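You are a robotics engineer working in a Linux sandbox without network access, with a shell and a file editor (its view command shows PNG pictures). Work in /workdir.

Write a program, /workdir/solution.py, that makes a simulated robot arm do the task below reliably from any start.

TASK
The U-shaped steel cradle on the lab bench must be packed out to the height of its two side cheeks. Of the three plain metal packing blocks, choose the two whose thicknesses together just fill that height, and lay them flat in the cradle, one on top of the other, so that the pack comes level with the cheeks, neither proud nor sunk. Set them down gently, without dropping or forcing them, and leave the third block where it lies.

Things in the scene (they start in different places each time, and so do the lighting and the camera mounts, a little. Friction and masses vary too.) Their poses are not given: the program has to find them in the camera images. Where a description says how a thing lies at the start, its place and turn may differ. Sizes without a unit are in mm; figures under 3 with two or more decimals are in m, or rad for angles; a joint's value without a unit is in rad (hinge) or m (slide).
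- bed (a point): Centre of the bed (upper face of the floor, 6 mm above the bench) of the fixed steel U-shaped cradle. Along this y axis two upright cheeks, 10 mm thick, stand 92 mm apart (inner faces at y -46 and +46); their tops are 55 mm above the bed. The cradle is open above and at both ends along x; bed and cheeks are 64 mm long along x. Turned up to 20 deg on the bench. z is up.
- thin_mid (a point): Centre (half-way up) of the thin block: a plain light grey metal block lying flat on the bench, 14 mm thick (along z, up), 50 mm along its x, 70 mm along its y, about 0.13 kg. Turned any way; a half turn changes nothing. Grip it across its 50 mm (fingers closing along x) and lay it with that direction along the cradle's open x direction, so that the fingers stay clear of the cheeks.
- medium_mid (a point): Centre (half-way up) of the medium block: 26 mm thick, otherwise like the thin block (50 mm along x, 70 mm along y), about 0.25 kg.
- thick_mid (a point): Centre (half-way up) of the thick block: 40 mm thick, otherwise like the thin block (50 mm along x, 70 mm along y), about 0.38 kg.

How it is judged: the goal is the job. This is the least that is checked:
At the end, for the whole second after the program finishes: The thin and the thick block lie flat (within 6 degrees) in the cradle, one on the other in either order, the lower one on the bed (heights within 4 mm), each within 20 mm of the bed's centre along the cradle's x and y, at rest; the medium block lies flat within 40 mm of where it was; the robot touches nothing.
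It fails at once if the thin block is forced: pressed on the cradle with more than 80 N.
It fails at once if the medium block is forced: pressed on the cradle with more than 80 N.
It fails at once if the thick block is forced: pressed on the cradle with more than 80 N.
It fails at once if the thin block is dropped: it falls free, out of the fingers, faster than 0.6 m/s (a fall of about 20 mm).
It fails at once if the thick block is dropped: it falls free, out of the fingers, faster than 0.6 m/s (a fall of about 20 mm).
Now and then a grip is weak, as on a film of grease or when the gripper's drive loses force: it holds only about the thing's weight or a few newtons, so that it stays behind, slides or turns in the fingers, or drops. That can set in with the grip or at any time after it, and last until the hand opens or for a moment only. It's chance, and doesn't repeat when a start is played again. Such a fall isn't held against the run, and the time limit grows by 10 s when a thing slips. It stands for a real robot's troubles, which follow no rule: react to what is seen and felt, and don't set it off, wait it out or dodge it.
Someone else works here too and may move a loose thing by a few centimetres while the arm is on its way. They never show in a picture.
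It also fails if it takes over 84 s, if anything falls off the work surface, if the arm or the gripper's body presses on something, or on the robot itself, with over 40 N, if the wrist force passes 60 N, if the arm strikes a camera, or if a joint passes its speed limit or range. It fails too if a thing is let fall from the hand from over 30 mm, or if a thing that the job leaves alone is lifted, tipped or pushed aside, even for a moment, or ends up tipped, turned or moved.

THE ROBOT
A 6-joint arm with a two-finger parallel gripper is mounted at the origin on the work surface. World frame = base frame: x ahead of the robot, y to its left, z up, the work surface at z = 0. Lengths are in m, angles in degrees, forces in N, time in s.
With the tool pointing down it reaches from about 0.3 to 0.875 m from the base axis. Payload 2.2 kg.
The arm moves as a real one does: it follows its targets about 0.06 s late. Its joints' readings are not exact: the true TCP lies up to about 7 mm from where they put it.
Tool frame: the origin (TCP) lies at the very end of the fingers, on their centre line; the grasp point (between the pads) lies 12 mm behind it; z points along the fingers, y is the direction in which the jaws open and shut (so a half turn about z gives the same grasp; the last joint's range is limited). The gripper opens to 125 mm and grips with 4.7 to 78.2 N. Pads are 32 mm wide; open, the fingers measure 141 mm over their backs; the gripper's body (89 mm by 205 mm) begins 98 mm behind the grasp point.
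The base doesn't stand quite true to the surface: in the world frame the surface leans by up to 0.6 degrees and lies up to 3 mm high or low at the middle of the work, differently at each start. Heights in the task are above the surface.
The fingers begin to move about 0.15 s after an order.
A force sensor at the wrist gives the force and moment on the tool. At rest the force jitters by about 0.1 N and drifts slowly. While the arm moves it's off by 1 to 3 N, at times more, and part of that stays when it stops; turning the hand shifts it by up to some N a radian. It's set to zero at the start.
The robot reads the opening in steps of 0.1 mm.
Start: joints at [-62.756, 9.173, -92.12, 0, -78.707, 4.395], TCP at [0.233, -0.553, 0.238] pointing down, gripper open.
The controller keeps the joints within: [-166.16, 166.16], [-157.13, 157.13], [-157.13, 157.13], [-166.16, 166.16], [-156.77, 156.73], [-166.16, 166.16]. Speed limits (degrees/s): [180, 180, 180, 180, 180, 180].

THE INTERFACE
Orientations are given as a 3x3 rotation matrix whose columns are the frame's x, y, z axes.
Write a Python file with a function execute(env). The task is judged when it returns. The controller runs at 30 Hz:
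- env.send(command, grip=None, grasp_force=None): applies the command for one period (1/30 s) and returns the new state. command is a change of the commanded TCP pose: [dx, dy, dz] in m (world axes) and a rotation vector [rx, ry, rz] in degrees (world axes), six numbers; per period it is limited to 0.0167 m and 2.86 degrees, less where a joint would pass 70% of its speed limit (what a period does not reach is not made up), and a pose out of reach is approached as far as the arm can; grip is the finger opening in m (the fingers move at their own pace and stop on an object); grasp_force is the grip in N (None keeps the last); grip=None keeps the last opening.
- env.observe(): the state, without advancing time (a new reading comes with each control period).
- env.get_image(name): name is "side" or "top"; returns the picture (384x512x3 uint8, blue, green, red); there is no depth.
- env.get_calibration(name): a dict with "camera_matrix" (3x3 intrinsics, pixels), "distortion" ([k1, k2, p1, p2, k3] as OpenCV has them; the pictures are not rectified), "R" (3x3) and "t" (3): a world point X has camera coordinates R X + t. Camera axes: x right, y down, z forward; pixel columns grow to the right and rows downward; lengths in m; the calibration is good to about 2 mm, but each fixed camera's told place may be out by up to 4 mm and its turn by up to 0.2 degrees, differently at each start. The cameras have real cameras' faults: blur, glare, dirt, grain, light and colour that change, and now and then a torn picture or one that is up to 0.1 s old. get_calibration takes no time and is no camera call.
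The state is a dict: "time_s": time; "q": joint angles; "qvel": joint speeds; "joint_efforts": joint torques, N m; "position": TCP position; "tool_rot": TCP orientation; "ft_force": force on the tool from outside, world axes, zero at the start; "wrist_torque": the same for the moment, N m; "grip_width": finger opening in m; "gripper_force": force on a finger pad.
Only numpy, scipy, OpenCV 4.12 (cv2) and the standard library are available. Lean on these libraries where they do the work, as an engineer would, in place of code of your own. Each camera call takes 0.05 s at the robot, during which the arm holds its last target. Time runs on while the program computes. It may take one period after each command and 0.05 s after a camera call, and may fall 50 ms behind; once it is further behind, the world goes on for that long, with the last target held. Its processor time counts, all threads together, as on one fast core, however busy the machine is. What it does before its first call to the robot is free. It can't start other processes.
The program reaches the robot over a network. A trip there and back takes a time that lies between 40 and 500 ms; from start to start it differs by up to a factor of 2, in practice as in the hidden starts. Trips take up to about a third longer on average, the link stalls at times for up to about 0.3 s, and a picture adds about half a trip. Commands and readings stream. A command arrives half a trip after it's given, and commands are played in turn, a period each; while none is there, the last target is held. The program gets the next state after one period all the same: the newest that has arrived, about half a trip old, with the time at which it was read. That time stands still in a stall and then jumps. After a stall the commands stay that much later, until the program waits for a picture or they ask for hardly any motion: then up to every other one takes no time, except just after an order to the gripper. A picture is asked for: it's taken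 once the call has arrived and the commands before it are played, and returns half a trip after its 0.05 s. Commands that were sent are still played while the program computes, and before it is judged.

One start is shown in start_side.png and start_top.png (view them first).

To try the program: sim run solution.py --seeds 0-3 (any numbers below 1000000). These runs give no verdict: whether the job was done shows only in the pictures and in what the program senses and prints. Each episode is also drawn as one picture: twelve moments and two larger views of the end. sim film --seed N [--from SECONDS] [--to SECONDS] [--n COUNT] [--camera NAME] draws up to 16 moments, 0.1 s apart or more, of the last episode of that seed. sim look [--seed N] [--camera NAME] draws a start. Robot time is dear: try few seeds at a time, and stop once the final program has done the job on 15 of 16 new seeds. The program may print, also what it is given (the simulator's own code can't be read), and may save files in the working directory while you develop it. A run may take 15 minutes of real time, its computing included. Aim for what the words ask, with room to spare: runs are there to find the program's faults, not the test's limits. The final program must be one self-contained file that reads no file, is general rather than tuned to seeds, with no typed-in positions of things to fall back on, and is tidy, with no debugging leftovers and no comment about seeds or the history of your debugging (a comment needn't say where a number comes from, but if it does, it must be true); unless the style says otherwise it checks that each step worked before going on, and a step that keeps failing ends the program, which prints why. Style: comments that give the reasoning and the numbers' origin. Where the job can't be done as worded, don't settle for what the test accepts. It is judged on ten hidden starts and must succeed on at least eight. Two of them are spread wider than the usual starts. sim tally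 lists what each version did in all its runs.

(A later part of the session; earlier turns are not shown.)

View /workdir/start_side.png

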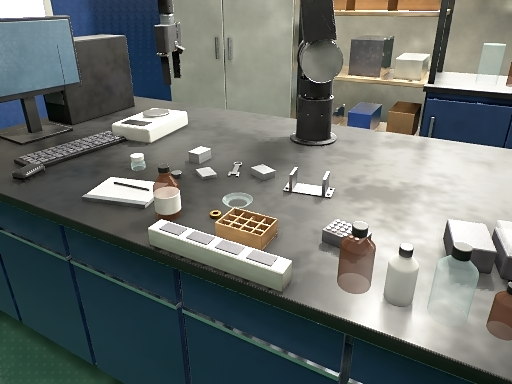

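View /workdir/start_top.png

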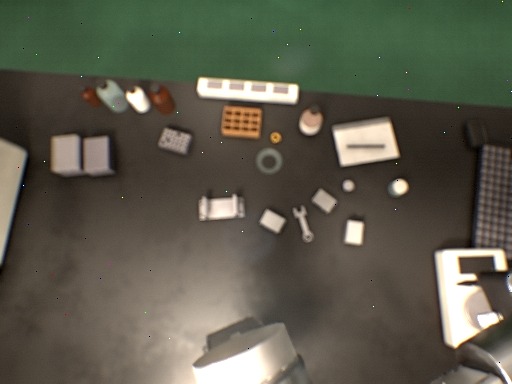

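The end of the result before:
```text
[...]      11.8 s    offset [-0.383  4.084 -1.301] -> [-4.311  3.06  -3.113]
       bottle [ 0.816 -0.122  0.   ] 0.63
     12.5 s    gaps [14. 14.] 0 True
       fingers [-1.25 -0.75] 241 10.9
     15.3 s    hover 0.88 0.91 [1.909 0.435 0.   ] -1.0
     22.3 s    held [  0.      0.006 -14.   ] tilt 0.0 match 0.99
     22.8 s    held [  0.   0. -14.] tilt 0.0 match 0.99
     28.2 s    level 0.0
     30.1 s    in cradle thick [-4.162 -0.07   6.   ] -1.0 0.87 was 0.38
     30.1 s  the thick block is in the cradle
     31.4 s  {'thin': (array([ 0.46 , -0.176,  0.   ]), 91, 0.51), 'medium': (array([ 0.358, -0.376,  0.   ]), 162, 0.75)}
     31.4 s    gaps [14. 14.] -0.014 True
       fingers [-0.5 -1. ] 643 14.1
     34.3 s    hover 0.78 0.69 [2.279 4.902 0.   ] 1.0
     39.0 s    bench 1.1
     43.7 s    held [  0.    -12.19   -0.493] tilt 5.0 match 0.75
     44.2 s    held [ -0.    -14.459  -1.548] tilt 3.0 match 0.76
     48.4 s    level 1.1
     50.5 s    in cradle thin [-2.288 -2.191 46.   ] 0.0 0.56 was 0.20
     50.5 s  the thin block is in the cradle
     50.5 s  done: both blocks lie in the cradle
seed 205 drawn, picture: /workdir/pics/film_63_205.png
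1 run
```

```bash
cd /workdir && sed 's/return points\[beside & (excess > max.*/return points[:0]/' dev.py > inj.py && sim run inj.py --seeds 205 2>&1 | tail -14; sim film --seed 205 --from 38 --to 52 --n 8 --camera side
```

```text
     30.5 s  the thick block is in the cradle
     31.7 s  {'thin': (array([ 0.46 , -0.176,  0.   ]), 91, 0.48), 'medium': (array([ 0.358, -0.376,  0.   ]), 162, 0.74)}
     31.7 s    gaps [14. 14.] 0 True
       fingers [-0.75 -0.75] 723 12.0
     34.7 s    hover 0.75 0.69 [2.279 4.903 0.   ] 1.0
     38.2 s    bench 8.1
     42.9 s    held [ 0.    -0.231 -8.605] tilt 3.0 match 0.84
     43.4 s    held [-0.    -0.23  -8.605] tilt 3.0 match 0.84
     48.0 s    level -0.8
     49.7 s    in cradle thin [-1.394 -0.843 46.   ] 0.0 0.59 was 0.17
     49.7 s  the thin block is in the cradle
     49.7 s  done: both blocks lie in the cradle
seed 205 drawn, picture: /workdir/pics/film_64_205.png
1 run
picture: /workdir/pics/part_4_205.png
```

View /workdir/pics/part_4_205.png

```bash
cd /workdir && cat ends.py; grep -n "DEV\|seed" solution.py; python3 -m pyflakes solution.py 2>&1 | head; md5sum solution.py; sim run solution.py --seeds 300-303 2>&1
```

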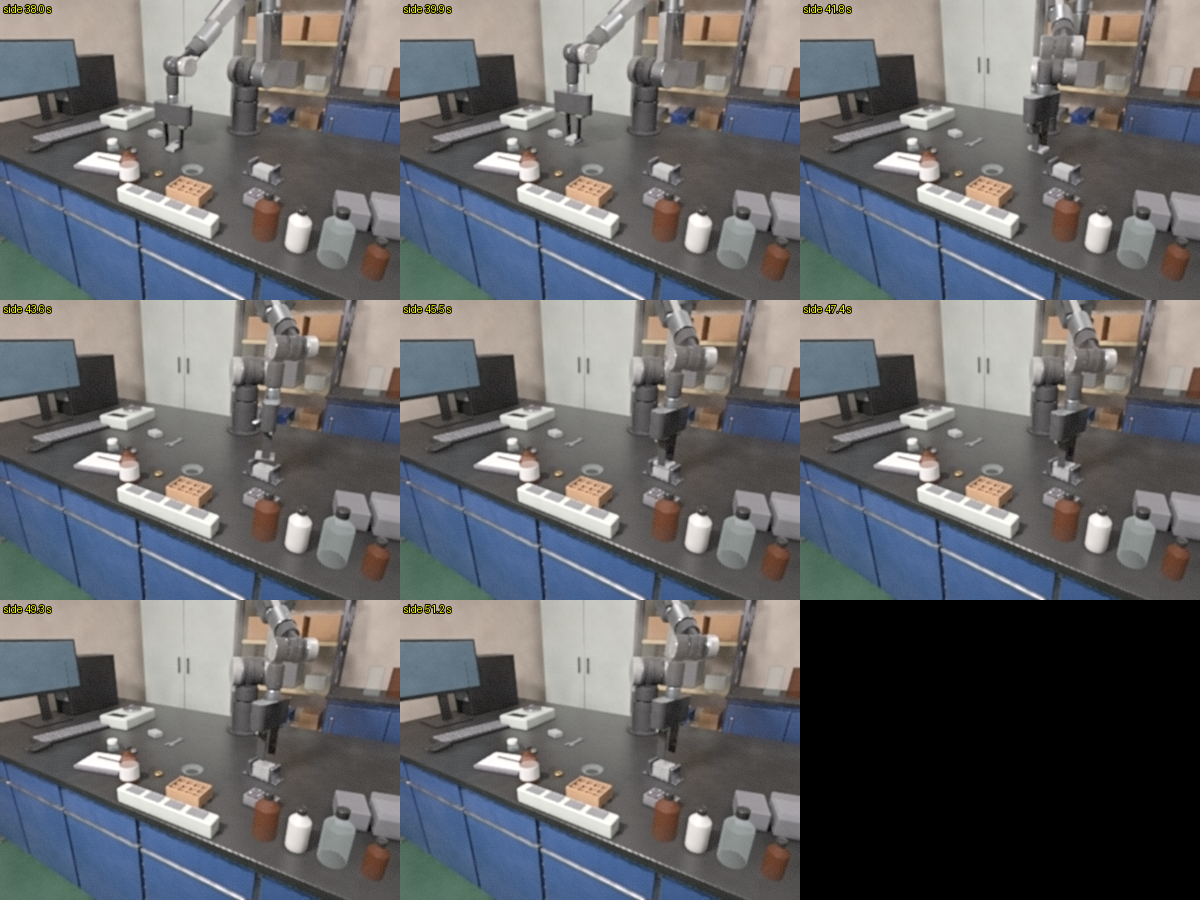

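```text
import sys,glob,cv2,numpy as np,os
ims=[]
for s in sys.argv[1:]:
    f=max(glob.glob(f'pics/film_*_{s}.png'),key=os.path.getmtime); i=cv2.imread(f)
    c=cv2.resize(i[825:985,730:1090],None,fx=2.5,fy=2.5,interpolation=cv2.INTER_CUBIC); c=(255*(c/255.)**.75).astype('u1')
    cv2.putText(c,s,(5,25),0,.9,(0,255,255),2); ims.append(c)
cv2.imwrite('v.png',np.vstack([np.hstack(ims[k:k+2]) for k in range(0,len(ims),2)]))
ff3035e5c8ee176fc166303b6dc16816  solution.py
seed 300: ran (49.7 s, 1.81 s of it while the program computed)
  peaks (forces smoothed over 0.04 s; joint_speed as a share of its limit): {'wrist_N': 12.67, 'joint_speed': 0.41}; upsets: ['thin was moved 15 mm at 11.8 s']
  printed:
     28.5 s  the thick block is in the cradle
     48.3 s  the thin block is in the cradle
     48.3 s  done: both blocks lie in the cradle
seed 301: ran (62.17 s, 1.86 s of it while the program computed)
  peaks (forces smoothed over 0.04 s; joint_speed as a share of its limit): {'wrist_N': 15.92, 'joint_speed': 0.36}; upsets: ['thin was moved 23 mm at 4.6 s']
  printed:
     36.2 s  the thick block is in the cradle
     60.8 s  the thin block is in the cradle
     60.8 s  done: both blocks lie in the cradle
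seed 302: ran (59.51 s, 2.02 s of it while the program computed)
  peaks (forces smoothed over 0.04 s; joint_speed as a share of its limit): {'wrist_N': 17.51, 'joint_speed': 0.58}; upsets: ['thin was moved 35 mm at 3.7 s']
  printed:
     28.1 s  the thick block is in the cradle
     38.0 s  packing the thin block: the block slipped out of the fingers
     58.1 s  the thin block is in the cradle
     58.1 s  done: both blocks lie in the cradle
seed 303: ran (60.61 s, 1.6 s of it while the program computed)
  peaks (forces smoothed over 0.04 s; joint_speed as a share of its limit): {'wrist_N': 13.61, 'joint_speed': 0.58}
  printed:
     35.5 s  the thick block is in the cradle
     59.2 s  the thin block is in the cradle
     59.2 s  done: both blocks lie in the cradle
seed 300 drawn, picture: /workdir/pics/film_68_300.png
seed 301 drawn, picture: /workdir/pics/film_68_301.png
seed 302 drawn, picture: /workdir/pics/film_68_302.png
seed 303 drawn, picture: /workdir/pics/film_68_303.png
4 run
```

```bash
cd /workdir && sim run solution.py --seeds 304-307 2>&1 | grep -v drawn; python3 ends.py 300 301 302 303 304 305 306 307
```

View /workdir/v.png

```text
seed 304: ran (67.68 s, 1.87 s of it while the program computed)
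  peaks (forces smoothed over 0.04 s; joint_speed as a share of its limit): {'wrist_N': 12.5, 'joint_speed': 0.29}
  printed:
     35.6 s  the thick block is in the cradle
     66.2 s  the thin block is in the cradle
     66.2 s  done: both blocks lie in the cradle
seed 305: ran (51.08 s, 1.68 s of it while the program computed)
  peaks (forces smoothed over 0.04 s; joint_speed as a share of its limit): {'wrist_N': 16.93, 'joint_speed': 0.39}; upsets: ['thin was moved 32 mm at 3.6 s']
  printed:
     30.2 s  the thick block is in the cradle
     49.7 s  the thin block is in the cradle
     49.7 s  done: both blocks lie in the cradle
seed 306: ran (49.85 s, 1.93 s of it while the program computed)
  peaks (forces smoothed over 0.04 s; joint_speed as a share of its limit): {'wrist_N': 15.72, 'joint_speed': 0.4}; upsets: ['thin was moved 31 mm at 4.4 s']
  printed:
     29.3 s  the thick block is in the cradle
     48.5 s  the thin block is in the cradle
     48.5 s  done: both blocks lie in the cradle
seed 307: ran (48.76 s, 1.79 s of it while the program computed)
  peaks (forces smoothed over 0.04 s; joint_speed as a share of its limit): {'wrist_N': 15.75, 'joint_speed': 0.32}
  printed:
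     27.6 s  the thick block is in the cradle
     47.4 s  the thin block is in the cradle
     47.4 s  done: both blocks lie in the cradle
4 run
```

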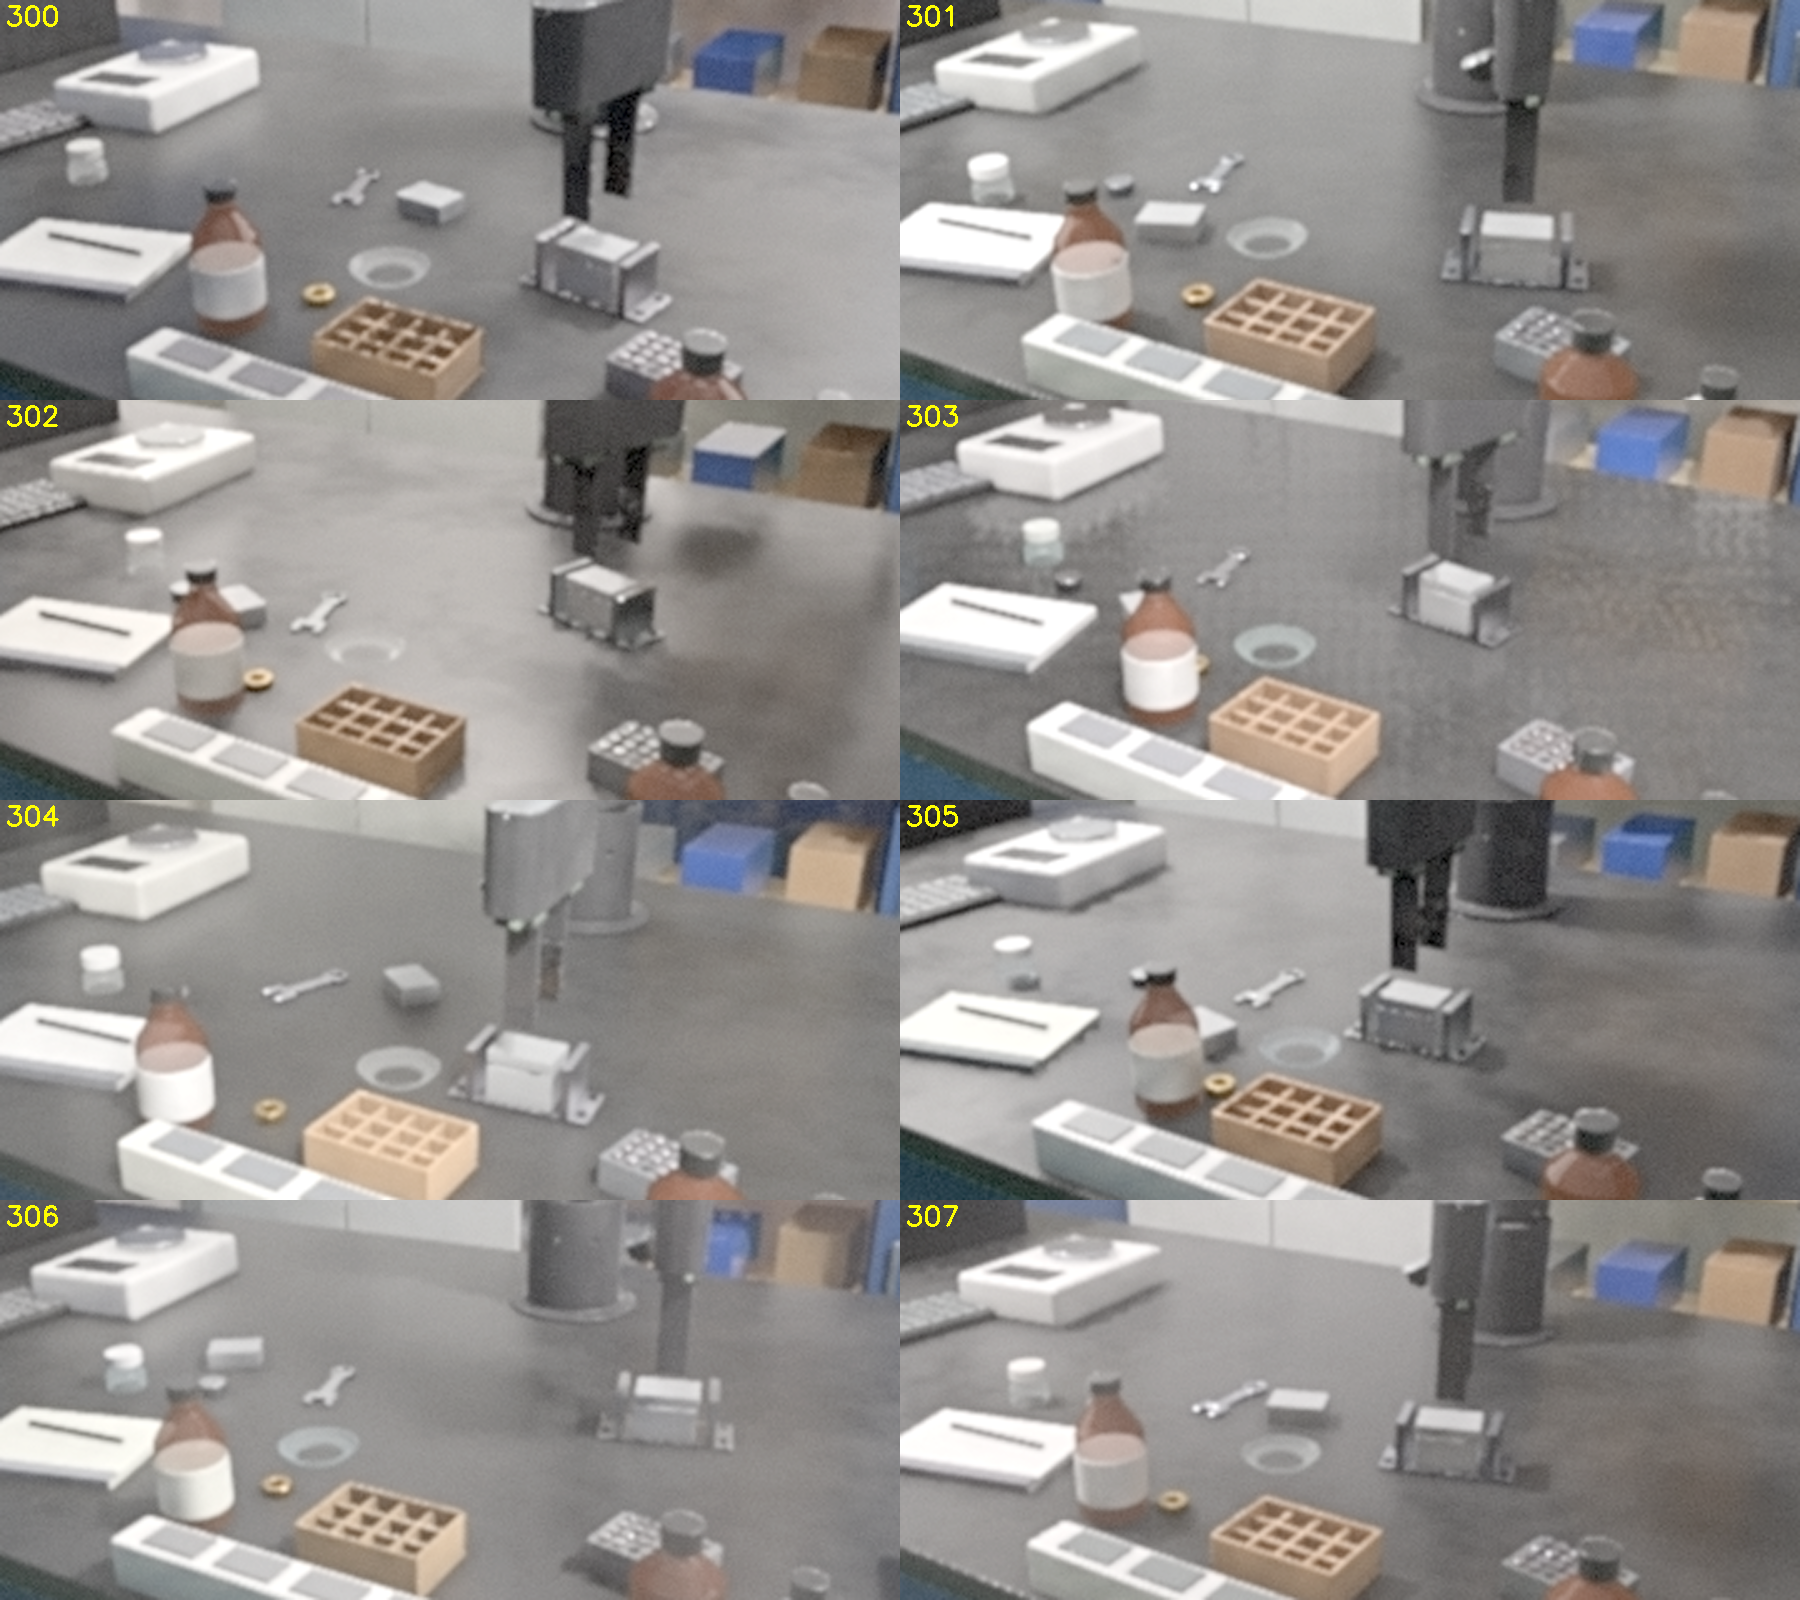

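```bash
cd /workdir && sim run solution.py --seeds 308-311 2>&1 | grep -v drawn
```

```text
seed 308: ran (64.4 s, 1.82 s of it while the program computed)
  peaks (forces smoothed over 0.04 s; joint_speed as a share of its limit): {'wrist_N': 14.28, 'joint_speed': 0.43}; upsets: ['thin was moved 21 mm at 5.1 s']
  printed:
     37.4 s  the thick block is in the cradle
     63.0 s  the thin block is in the cradle
     63.0 s  done: both blocks lie in the cradle
seed 309: ran (56.5 s, 1.83 s of it while the program computed)
  peaks (forces smoothed over 0.04 s; joint_speed as a share of its limit): {'wrist_N': 16.21, 'joint_speed': 0.52}
  printed:
     31.0 s  the thick block is in the cradle
     55.1 s  the thin block is in the cradle
     55.1 s  done: both blocks lie in the cradle
seed 310: ran (58.98 s, 1.87 s of it while the program computed)
  peaks (forces smoothed over 0.04 s; joint_speed as a share of its limit): {'wrist_N': 12.78, 'joint_speed': 0.32}
  printed:
     33.6 s  the thick block is in the cradle
     57.5 s  the thin block is in the cradle
     57.5 s  done: both blocks lie in the cradle
seed 311: ran (58.16 s, 1.83 s of it while the program computed)
  peaks (forces smoothed over 0.04 s; joint_speed as a share of its limit): {'wrist_N': 14.43, 'joint_speed': 0.33}
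  printed:
     34.0 s  the thick block is in the cradle
     56.8 s  the thin block is in the cradle
     56.8 s  done: both blocks lie in the cradle
4 run
```

```bash
cd /workdir && sim run solution.py --seeds 312-315 2>&1 | grep -v drawn; python3 ends.py 308 309 310 311 312 313 314 315; sim tally | tail -30
```

View /workdir/v.png

```text
seed 312: ran (73.1 s, 2.74 s of it while the program computed)
  peaks (forces smoothed over 0.04 s; joint_speed as a share of its limit): {'wrist_N': 12.44, 'joint_speed': 0.42}; upsets: ['thin was moved 31 mm at 13.6 s']
  printed:
     30.4 s  the thick block is in the cradle
     37.2 s  packing the thin block: the hand came down on something
     45.5 s  packing the thin block: the hand came down on something
     53.9 s  packing the thin block: the hand came down on something
     62.4 s  packing the thin block: the hand came down on something
     70.9 s  packing the thin block: the hand came down on something
     71.6 s  giving up: packing the thin block failed 5 times
seed 313: ran (53.36 s, 1.86 s of it while the program computed)
  peaks (forces smoothed over 0.04 s; joint_speed as a share of its limit): {'wrist_N': 18.51, 'joint_speed': 0.34}; upsets: ['thin was moved 16 mm at 3.9 s']
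  printed:
     31.6 s  the thick block is in the cradle
     52.0 s  the thin block is in the cradle
     52.0 s  done: both blocks lie in the cradle
seed 314: ran (52.62 s, 1.75 s of it while the program computed)
  peaks (forces smoothed over 0.04 s; joint_speed as a share of its limit): {'wrist_N': 13.15, 'joint_speed': 0.37}; upsets: ['thin was moved 18 mm at 14.0 s']
  printed:
     30.1 s  the thick block is in the cradle
     51.2 s  the thin block is in the cradle
     51.2 s  done: both blocks lie in the cradle
seed 315: ran (55.37 s, 1.87 s of it while the program computed)
  peaks (forces smoothed over 0.04 s; joint_speed as a share of its limit): {'wrist_N': 13.79, 'joint_speed': 0.32}
  printed:
     31.9 s  the thick block is in the cradle
     54.0 s  the thin block is in the cradle
     54.0 s  done: both blocks lie in the cradle
4 run
versions 1-10: 30 runs
version 11, i2.py: 1 runs, on seeds 13; peak wrist force 15 N, highest fall 0 mm, largest shift of a thing to be left alone 0 mm
version 12, i2.py: 1 runs, on seeds 13; peak wrist force 14 N, highest fall 0 mm, largest shift of a thing to be left alone 0 mm
version 13, dev.py: 6 runs, on seeds 20-25; peak wrist force 18 N, highest fall 0 mm, largest shift of a thing to be left alone 0 mm
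version 14, solution.py: 8 runs, on seeds 100-107; peak wrist force 29 N, highest fall 6 mm, largest shift of a thing to be left alone 7 mm
version 15, i3.py: 1 runs, on seeds 104; peak wrist force 11 N, highest fall 0 mm, largest shift of a thing to be left alone 0 mm
version 16, grab.py: 1 runs, on seeds 105; peak wrist force 0 N, highest fall 0 mm, largest shift of a thing to be left alone 0 mm
version 17, dev.py: 3 runs, on seeds 11,104-105; peak wrist force 15 N, highest fall 0 mm, largest shift of a thing to be left alone 0 mm
version 18, dev.py: 3 runs, on seeds 11,104,205; peak wrist force 14 N, highest fall 0 mm, largest shift of a thing to be left alone 4 mm
version 19, solution.py: 8 runs, on seeds 200-207; peak wrist force 17 N, highest fall 0 mm, largest shift of a thing to be left alone 4 mm
version 20, dev.py: 1 runs, on seeds 205; peak wrist force 16 N, highest fall 0 mm, largest shift of a thing to be left alone 0 mm
version 21, inj.py: 1 runs, on seeds 205; peak wrist force 15 N, highest fall 0 mm, largest shift of a thing to be left alone 10 mm
version 22, solution.py as it stands: 16 runs, on seeds 300-315; peak wrist force 18 N, highest fall 3 mm, largest shift of a thing to be left alone 0 mm
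```

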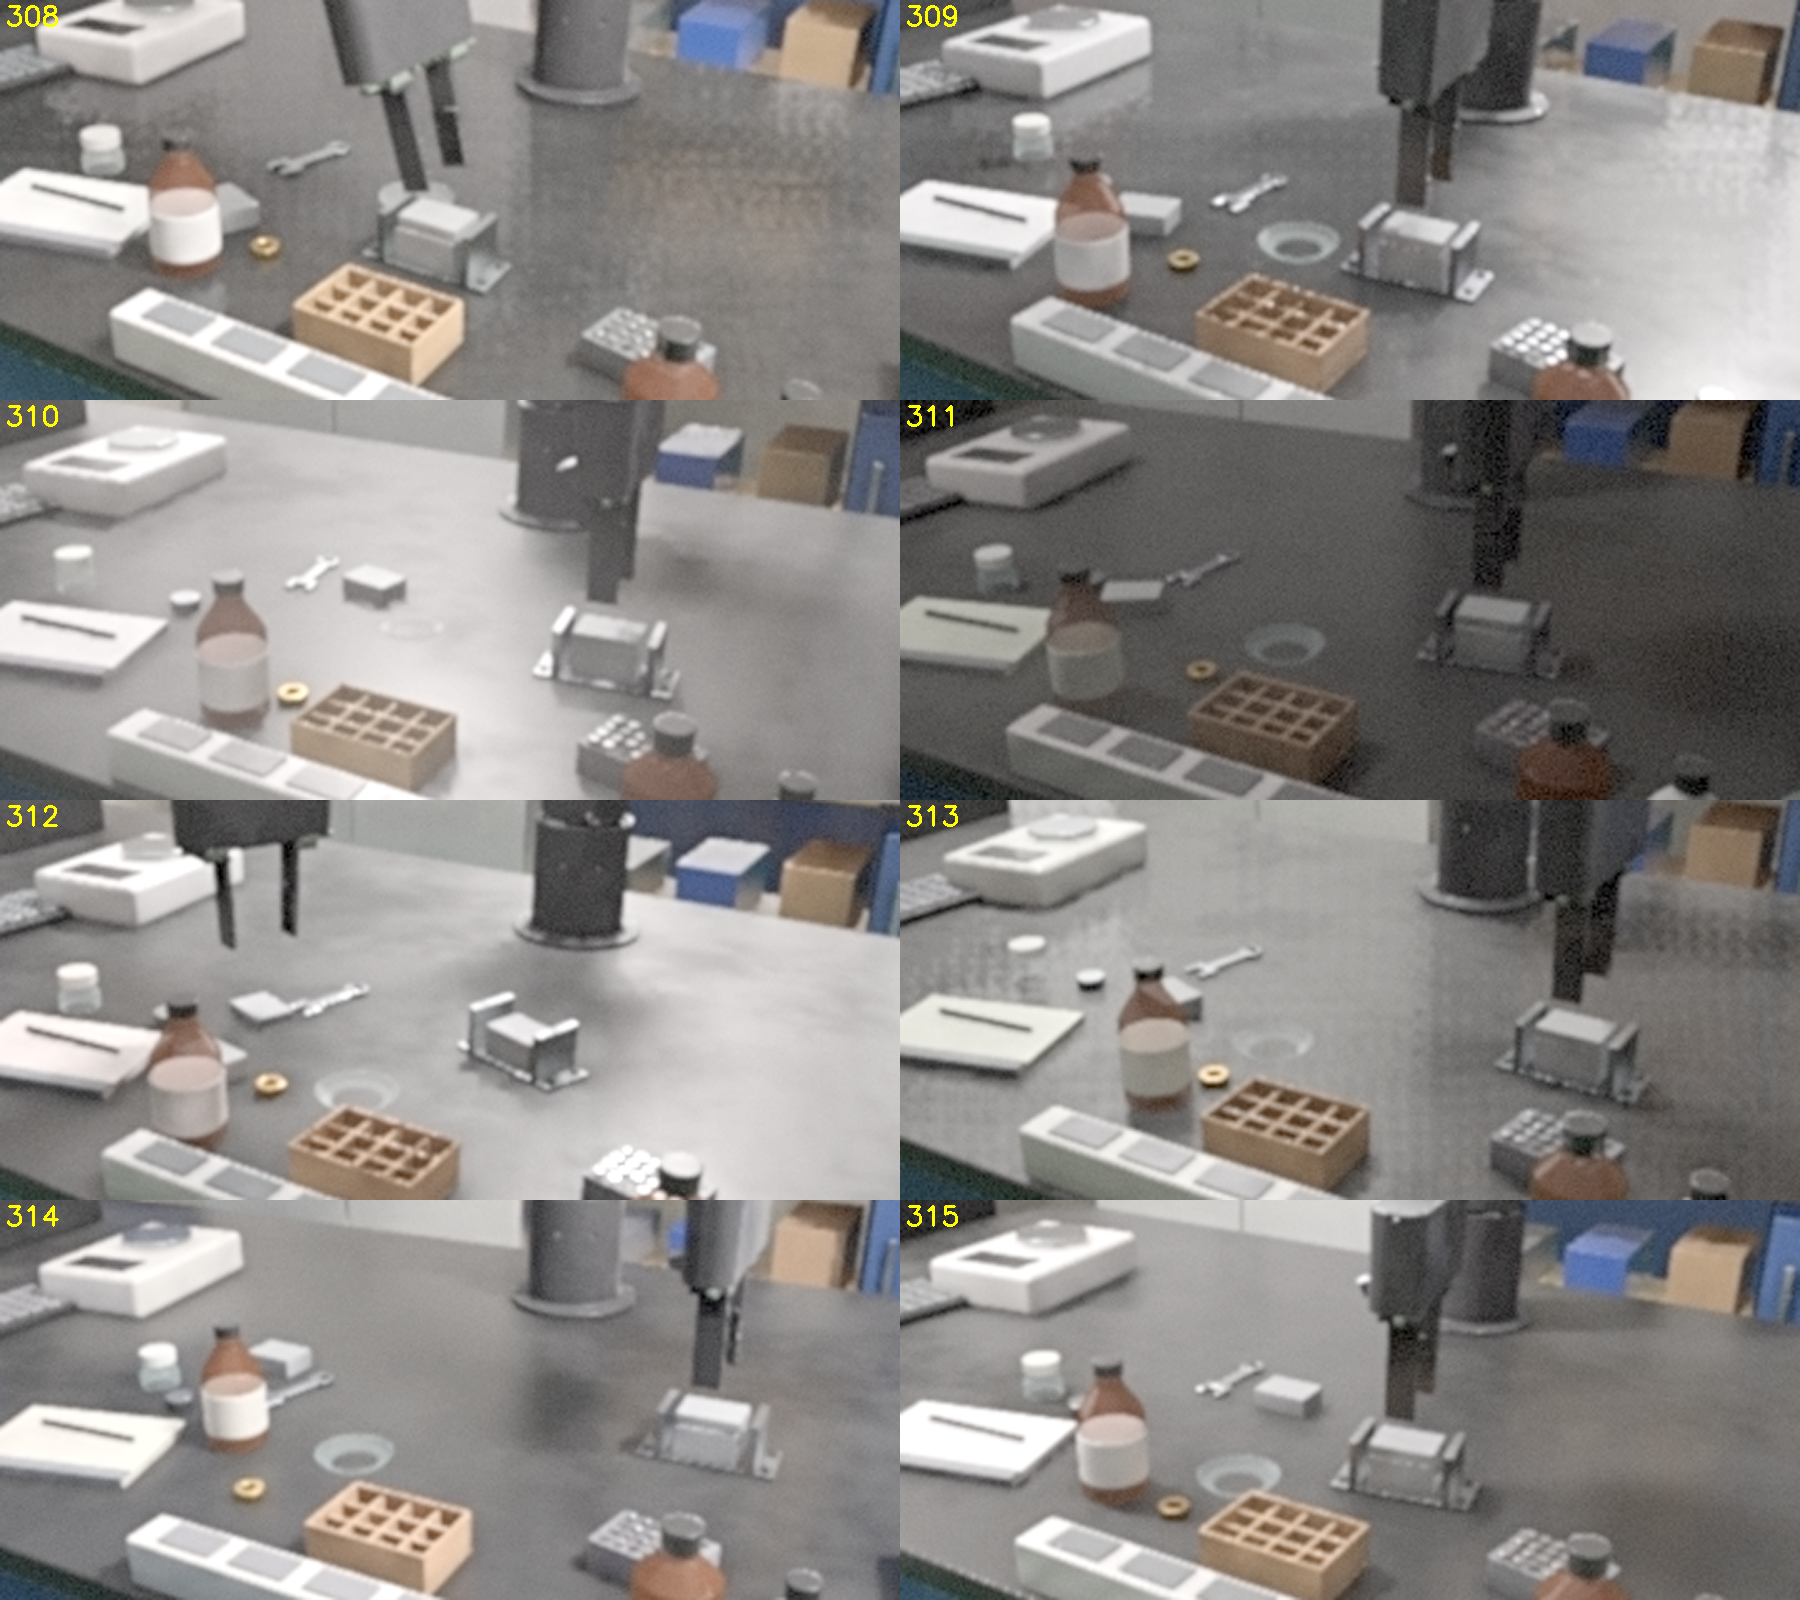

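```bash
cd /workdir && sim film --seed 205 --from 36 --to 42 --n 6 --camera side; sim film --seed 312 --from 31 --to 46 --n 6 --camera side;  sim film --seed 312 --from 31 --to 41 --n 2 --camera top; ls -t pics | head -4; python3 - <<'E'
import glob,cv2
for f in sorted(glob.glob('/workdir/pics/part_*'))[-8:]: print(f,cv2.imread(f).shape)
E
```

```text
picture: /workdir/pics/part_5_205.png
picture: /workdir/pics/part_6_312.png
picture: /workdir/pics/part_7_312.png
part_7_312.png
part_6_312.png
part_5_205.png
film_80_315.png
/workdir/pics/part_0_2.png (900, 1200, 3)
/workdir/pics/part_1_12.png (450, 1200, 3)
/workdir/pics/part_2_13.png (675, 1200, 3)
/workdir/pics/part_3_10.png (900, 1200, 3)
/workdir/pics/part_4_205.png (900, 1200, 3)
/workdir/pics/part_5_205.png (600, 1200, 3)
/workdir/pics/part_6_312.png (600, 1200, 3)
/workdir/pics/part_7_312.png (450, 1200, 3)
```

```bash
cd /workdir && python3 - <<'E'
import cv2,numpy as np
rows=[]
for f,(x,y) in (('pics/part_5_205.png',(140,112)),('pics/part_6_312.png',(120,112))):
    i=cv2.imread(f)
    t=[cv2.resize(i[r*300+y:r*300+y+55,c*400+x:c*400+x+75],None,fx=7,fy=7,interpolation=cv2.INTER_CUBIC) for r in range(2) for c in range(3)]
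    rows+= [np.hstack(t[:3]),np.hstack(t[3:])]
cv2.imwrite('v.png',(255*(np.vstack(rows)/255.)**.7).astype('u1'))
E
```

View /workdir/v.png

View /workdir/pics/part_7_312.png

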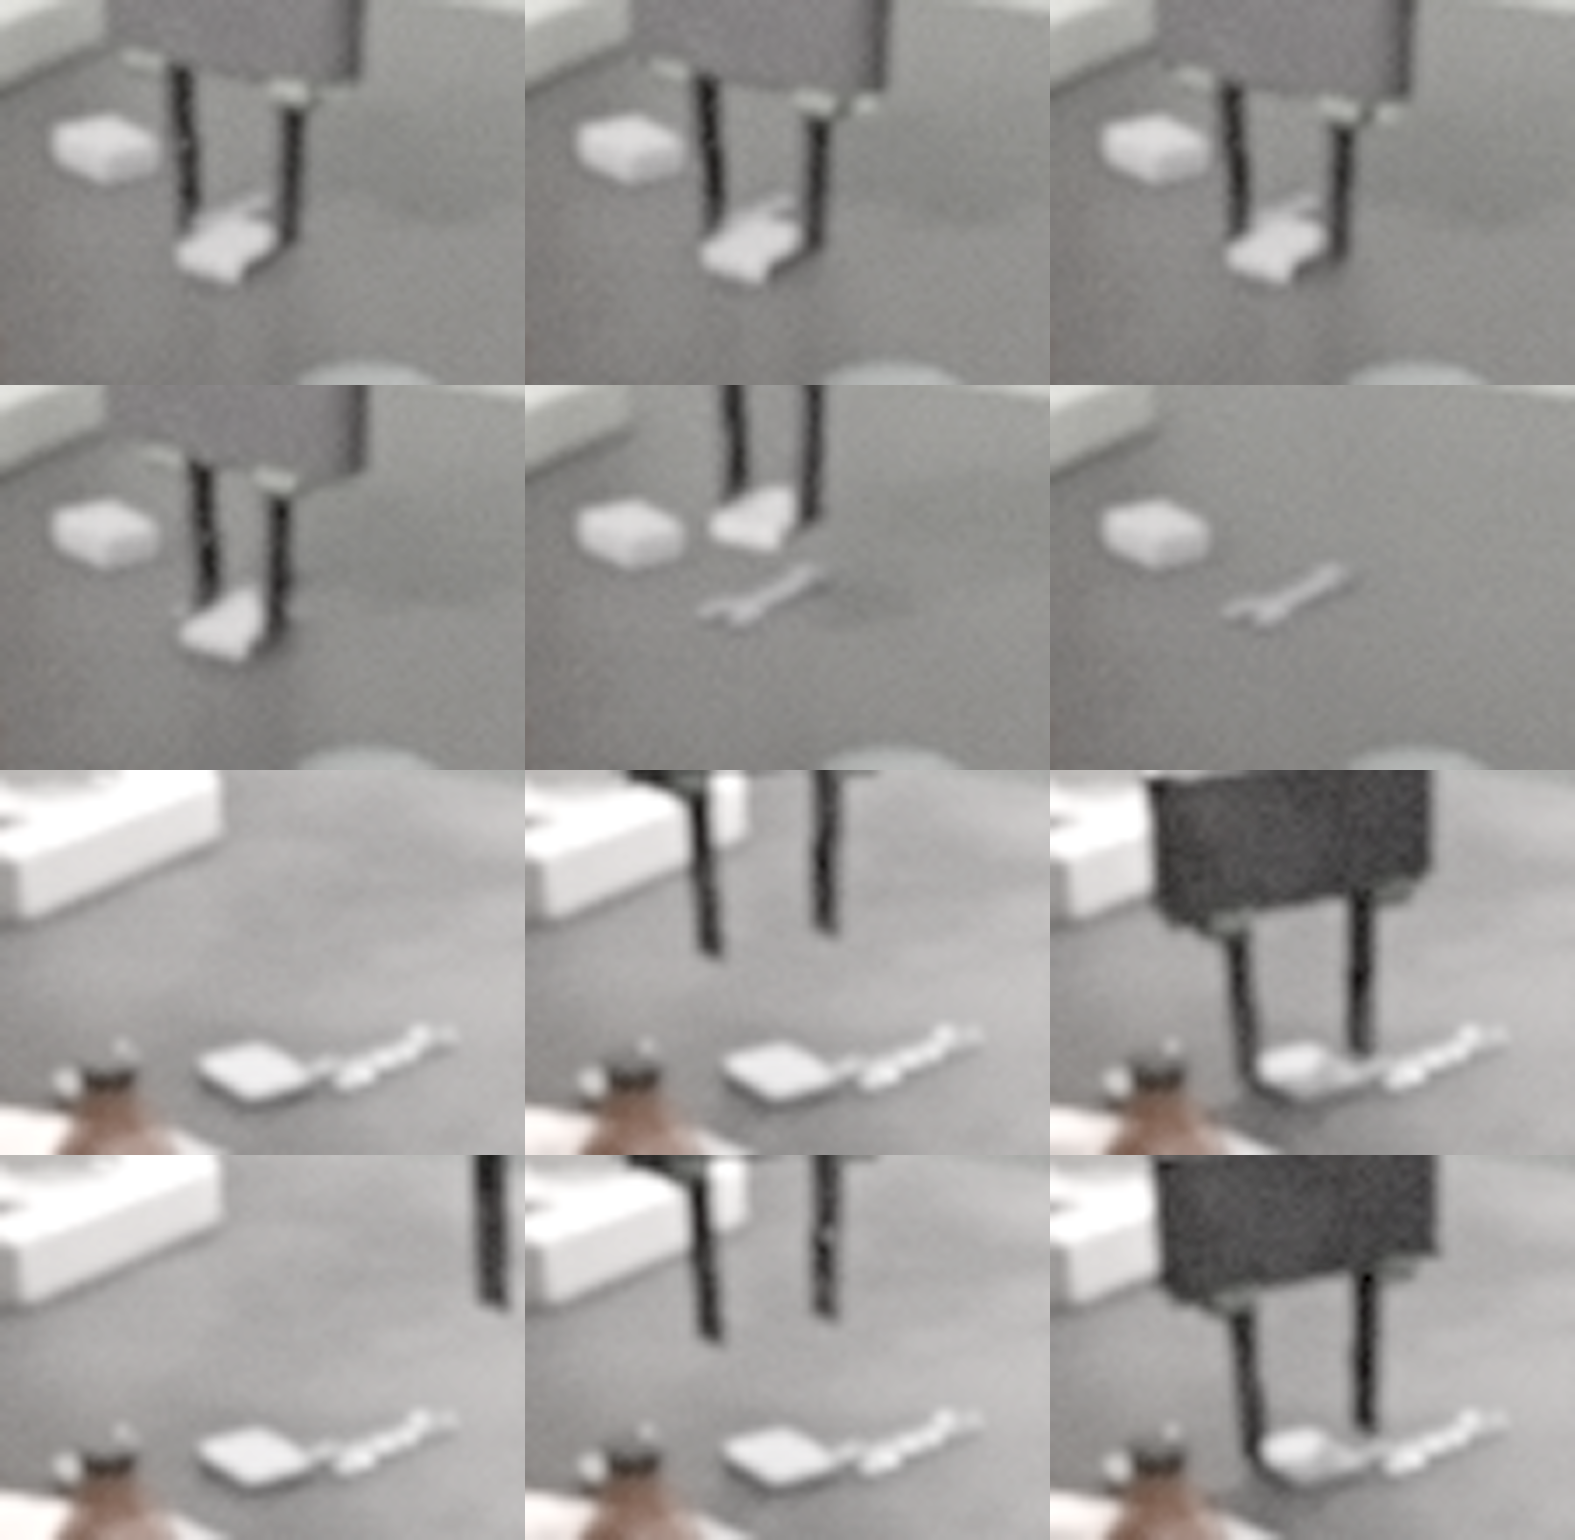

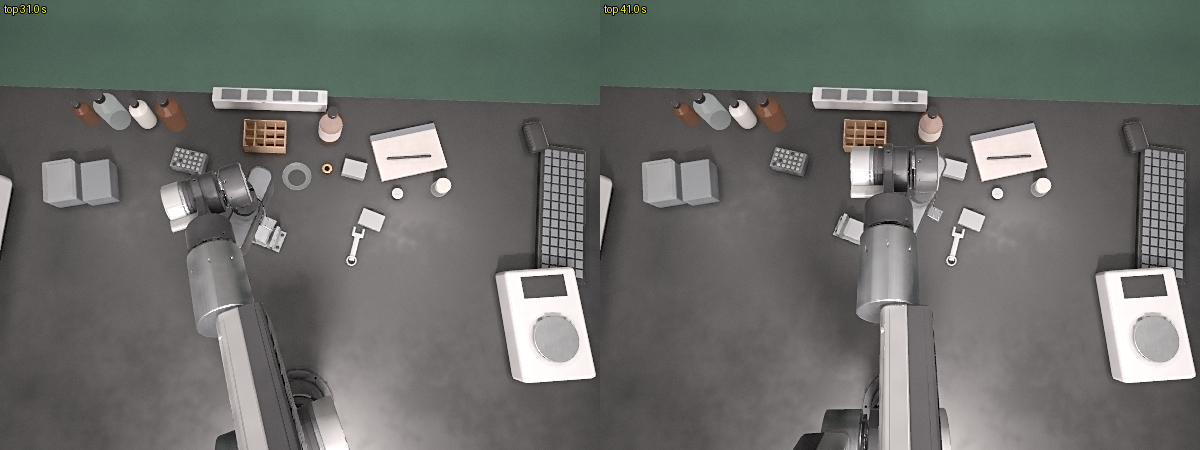

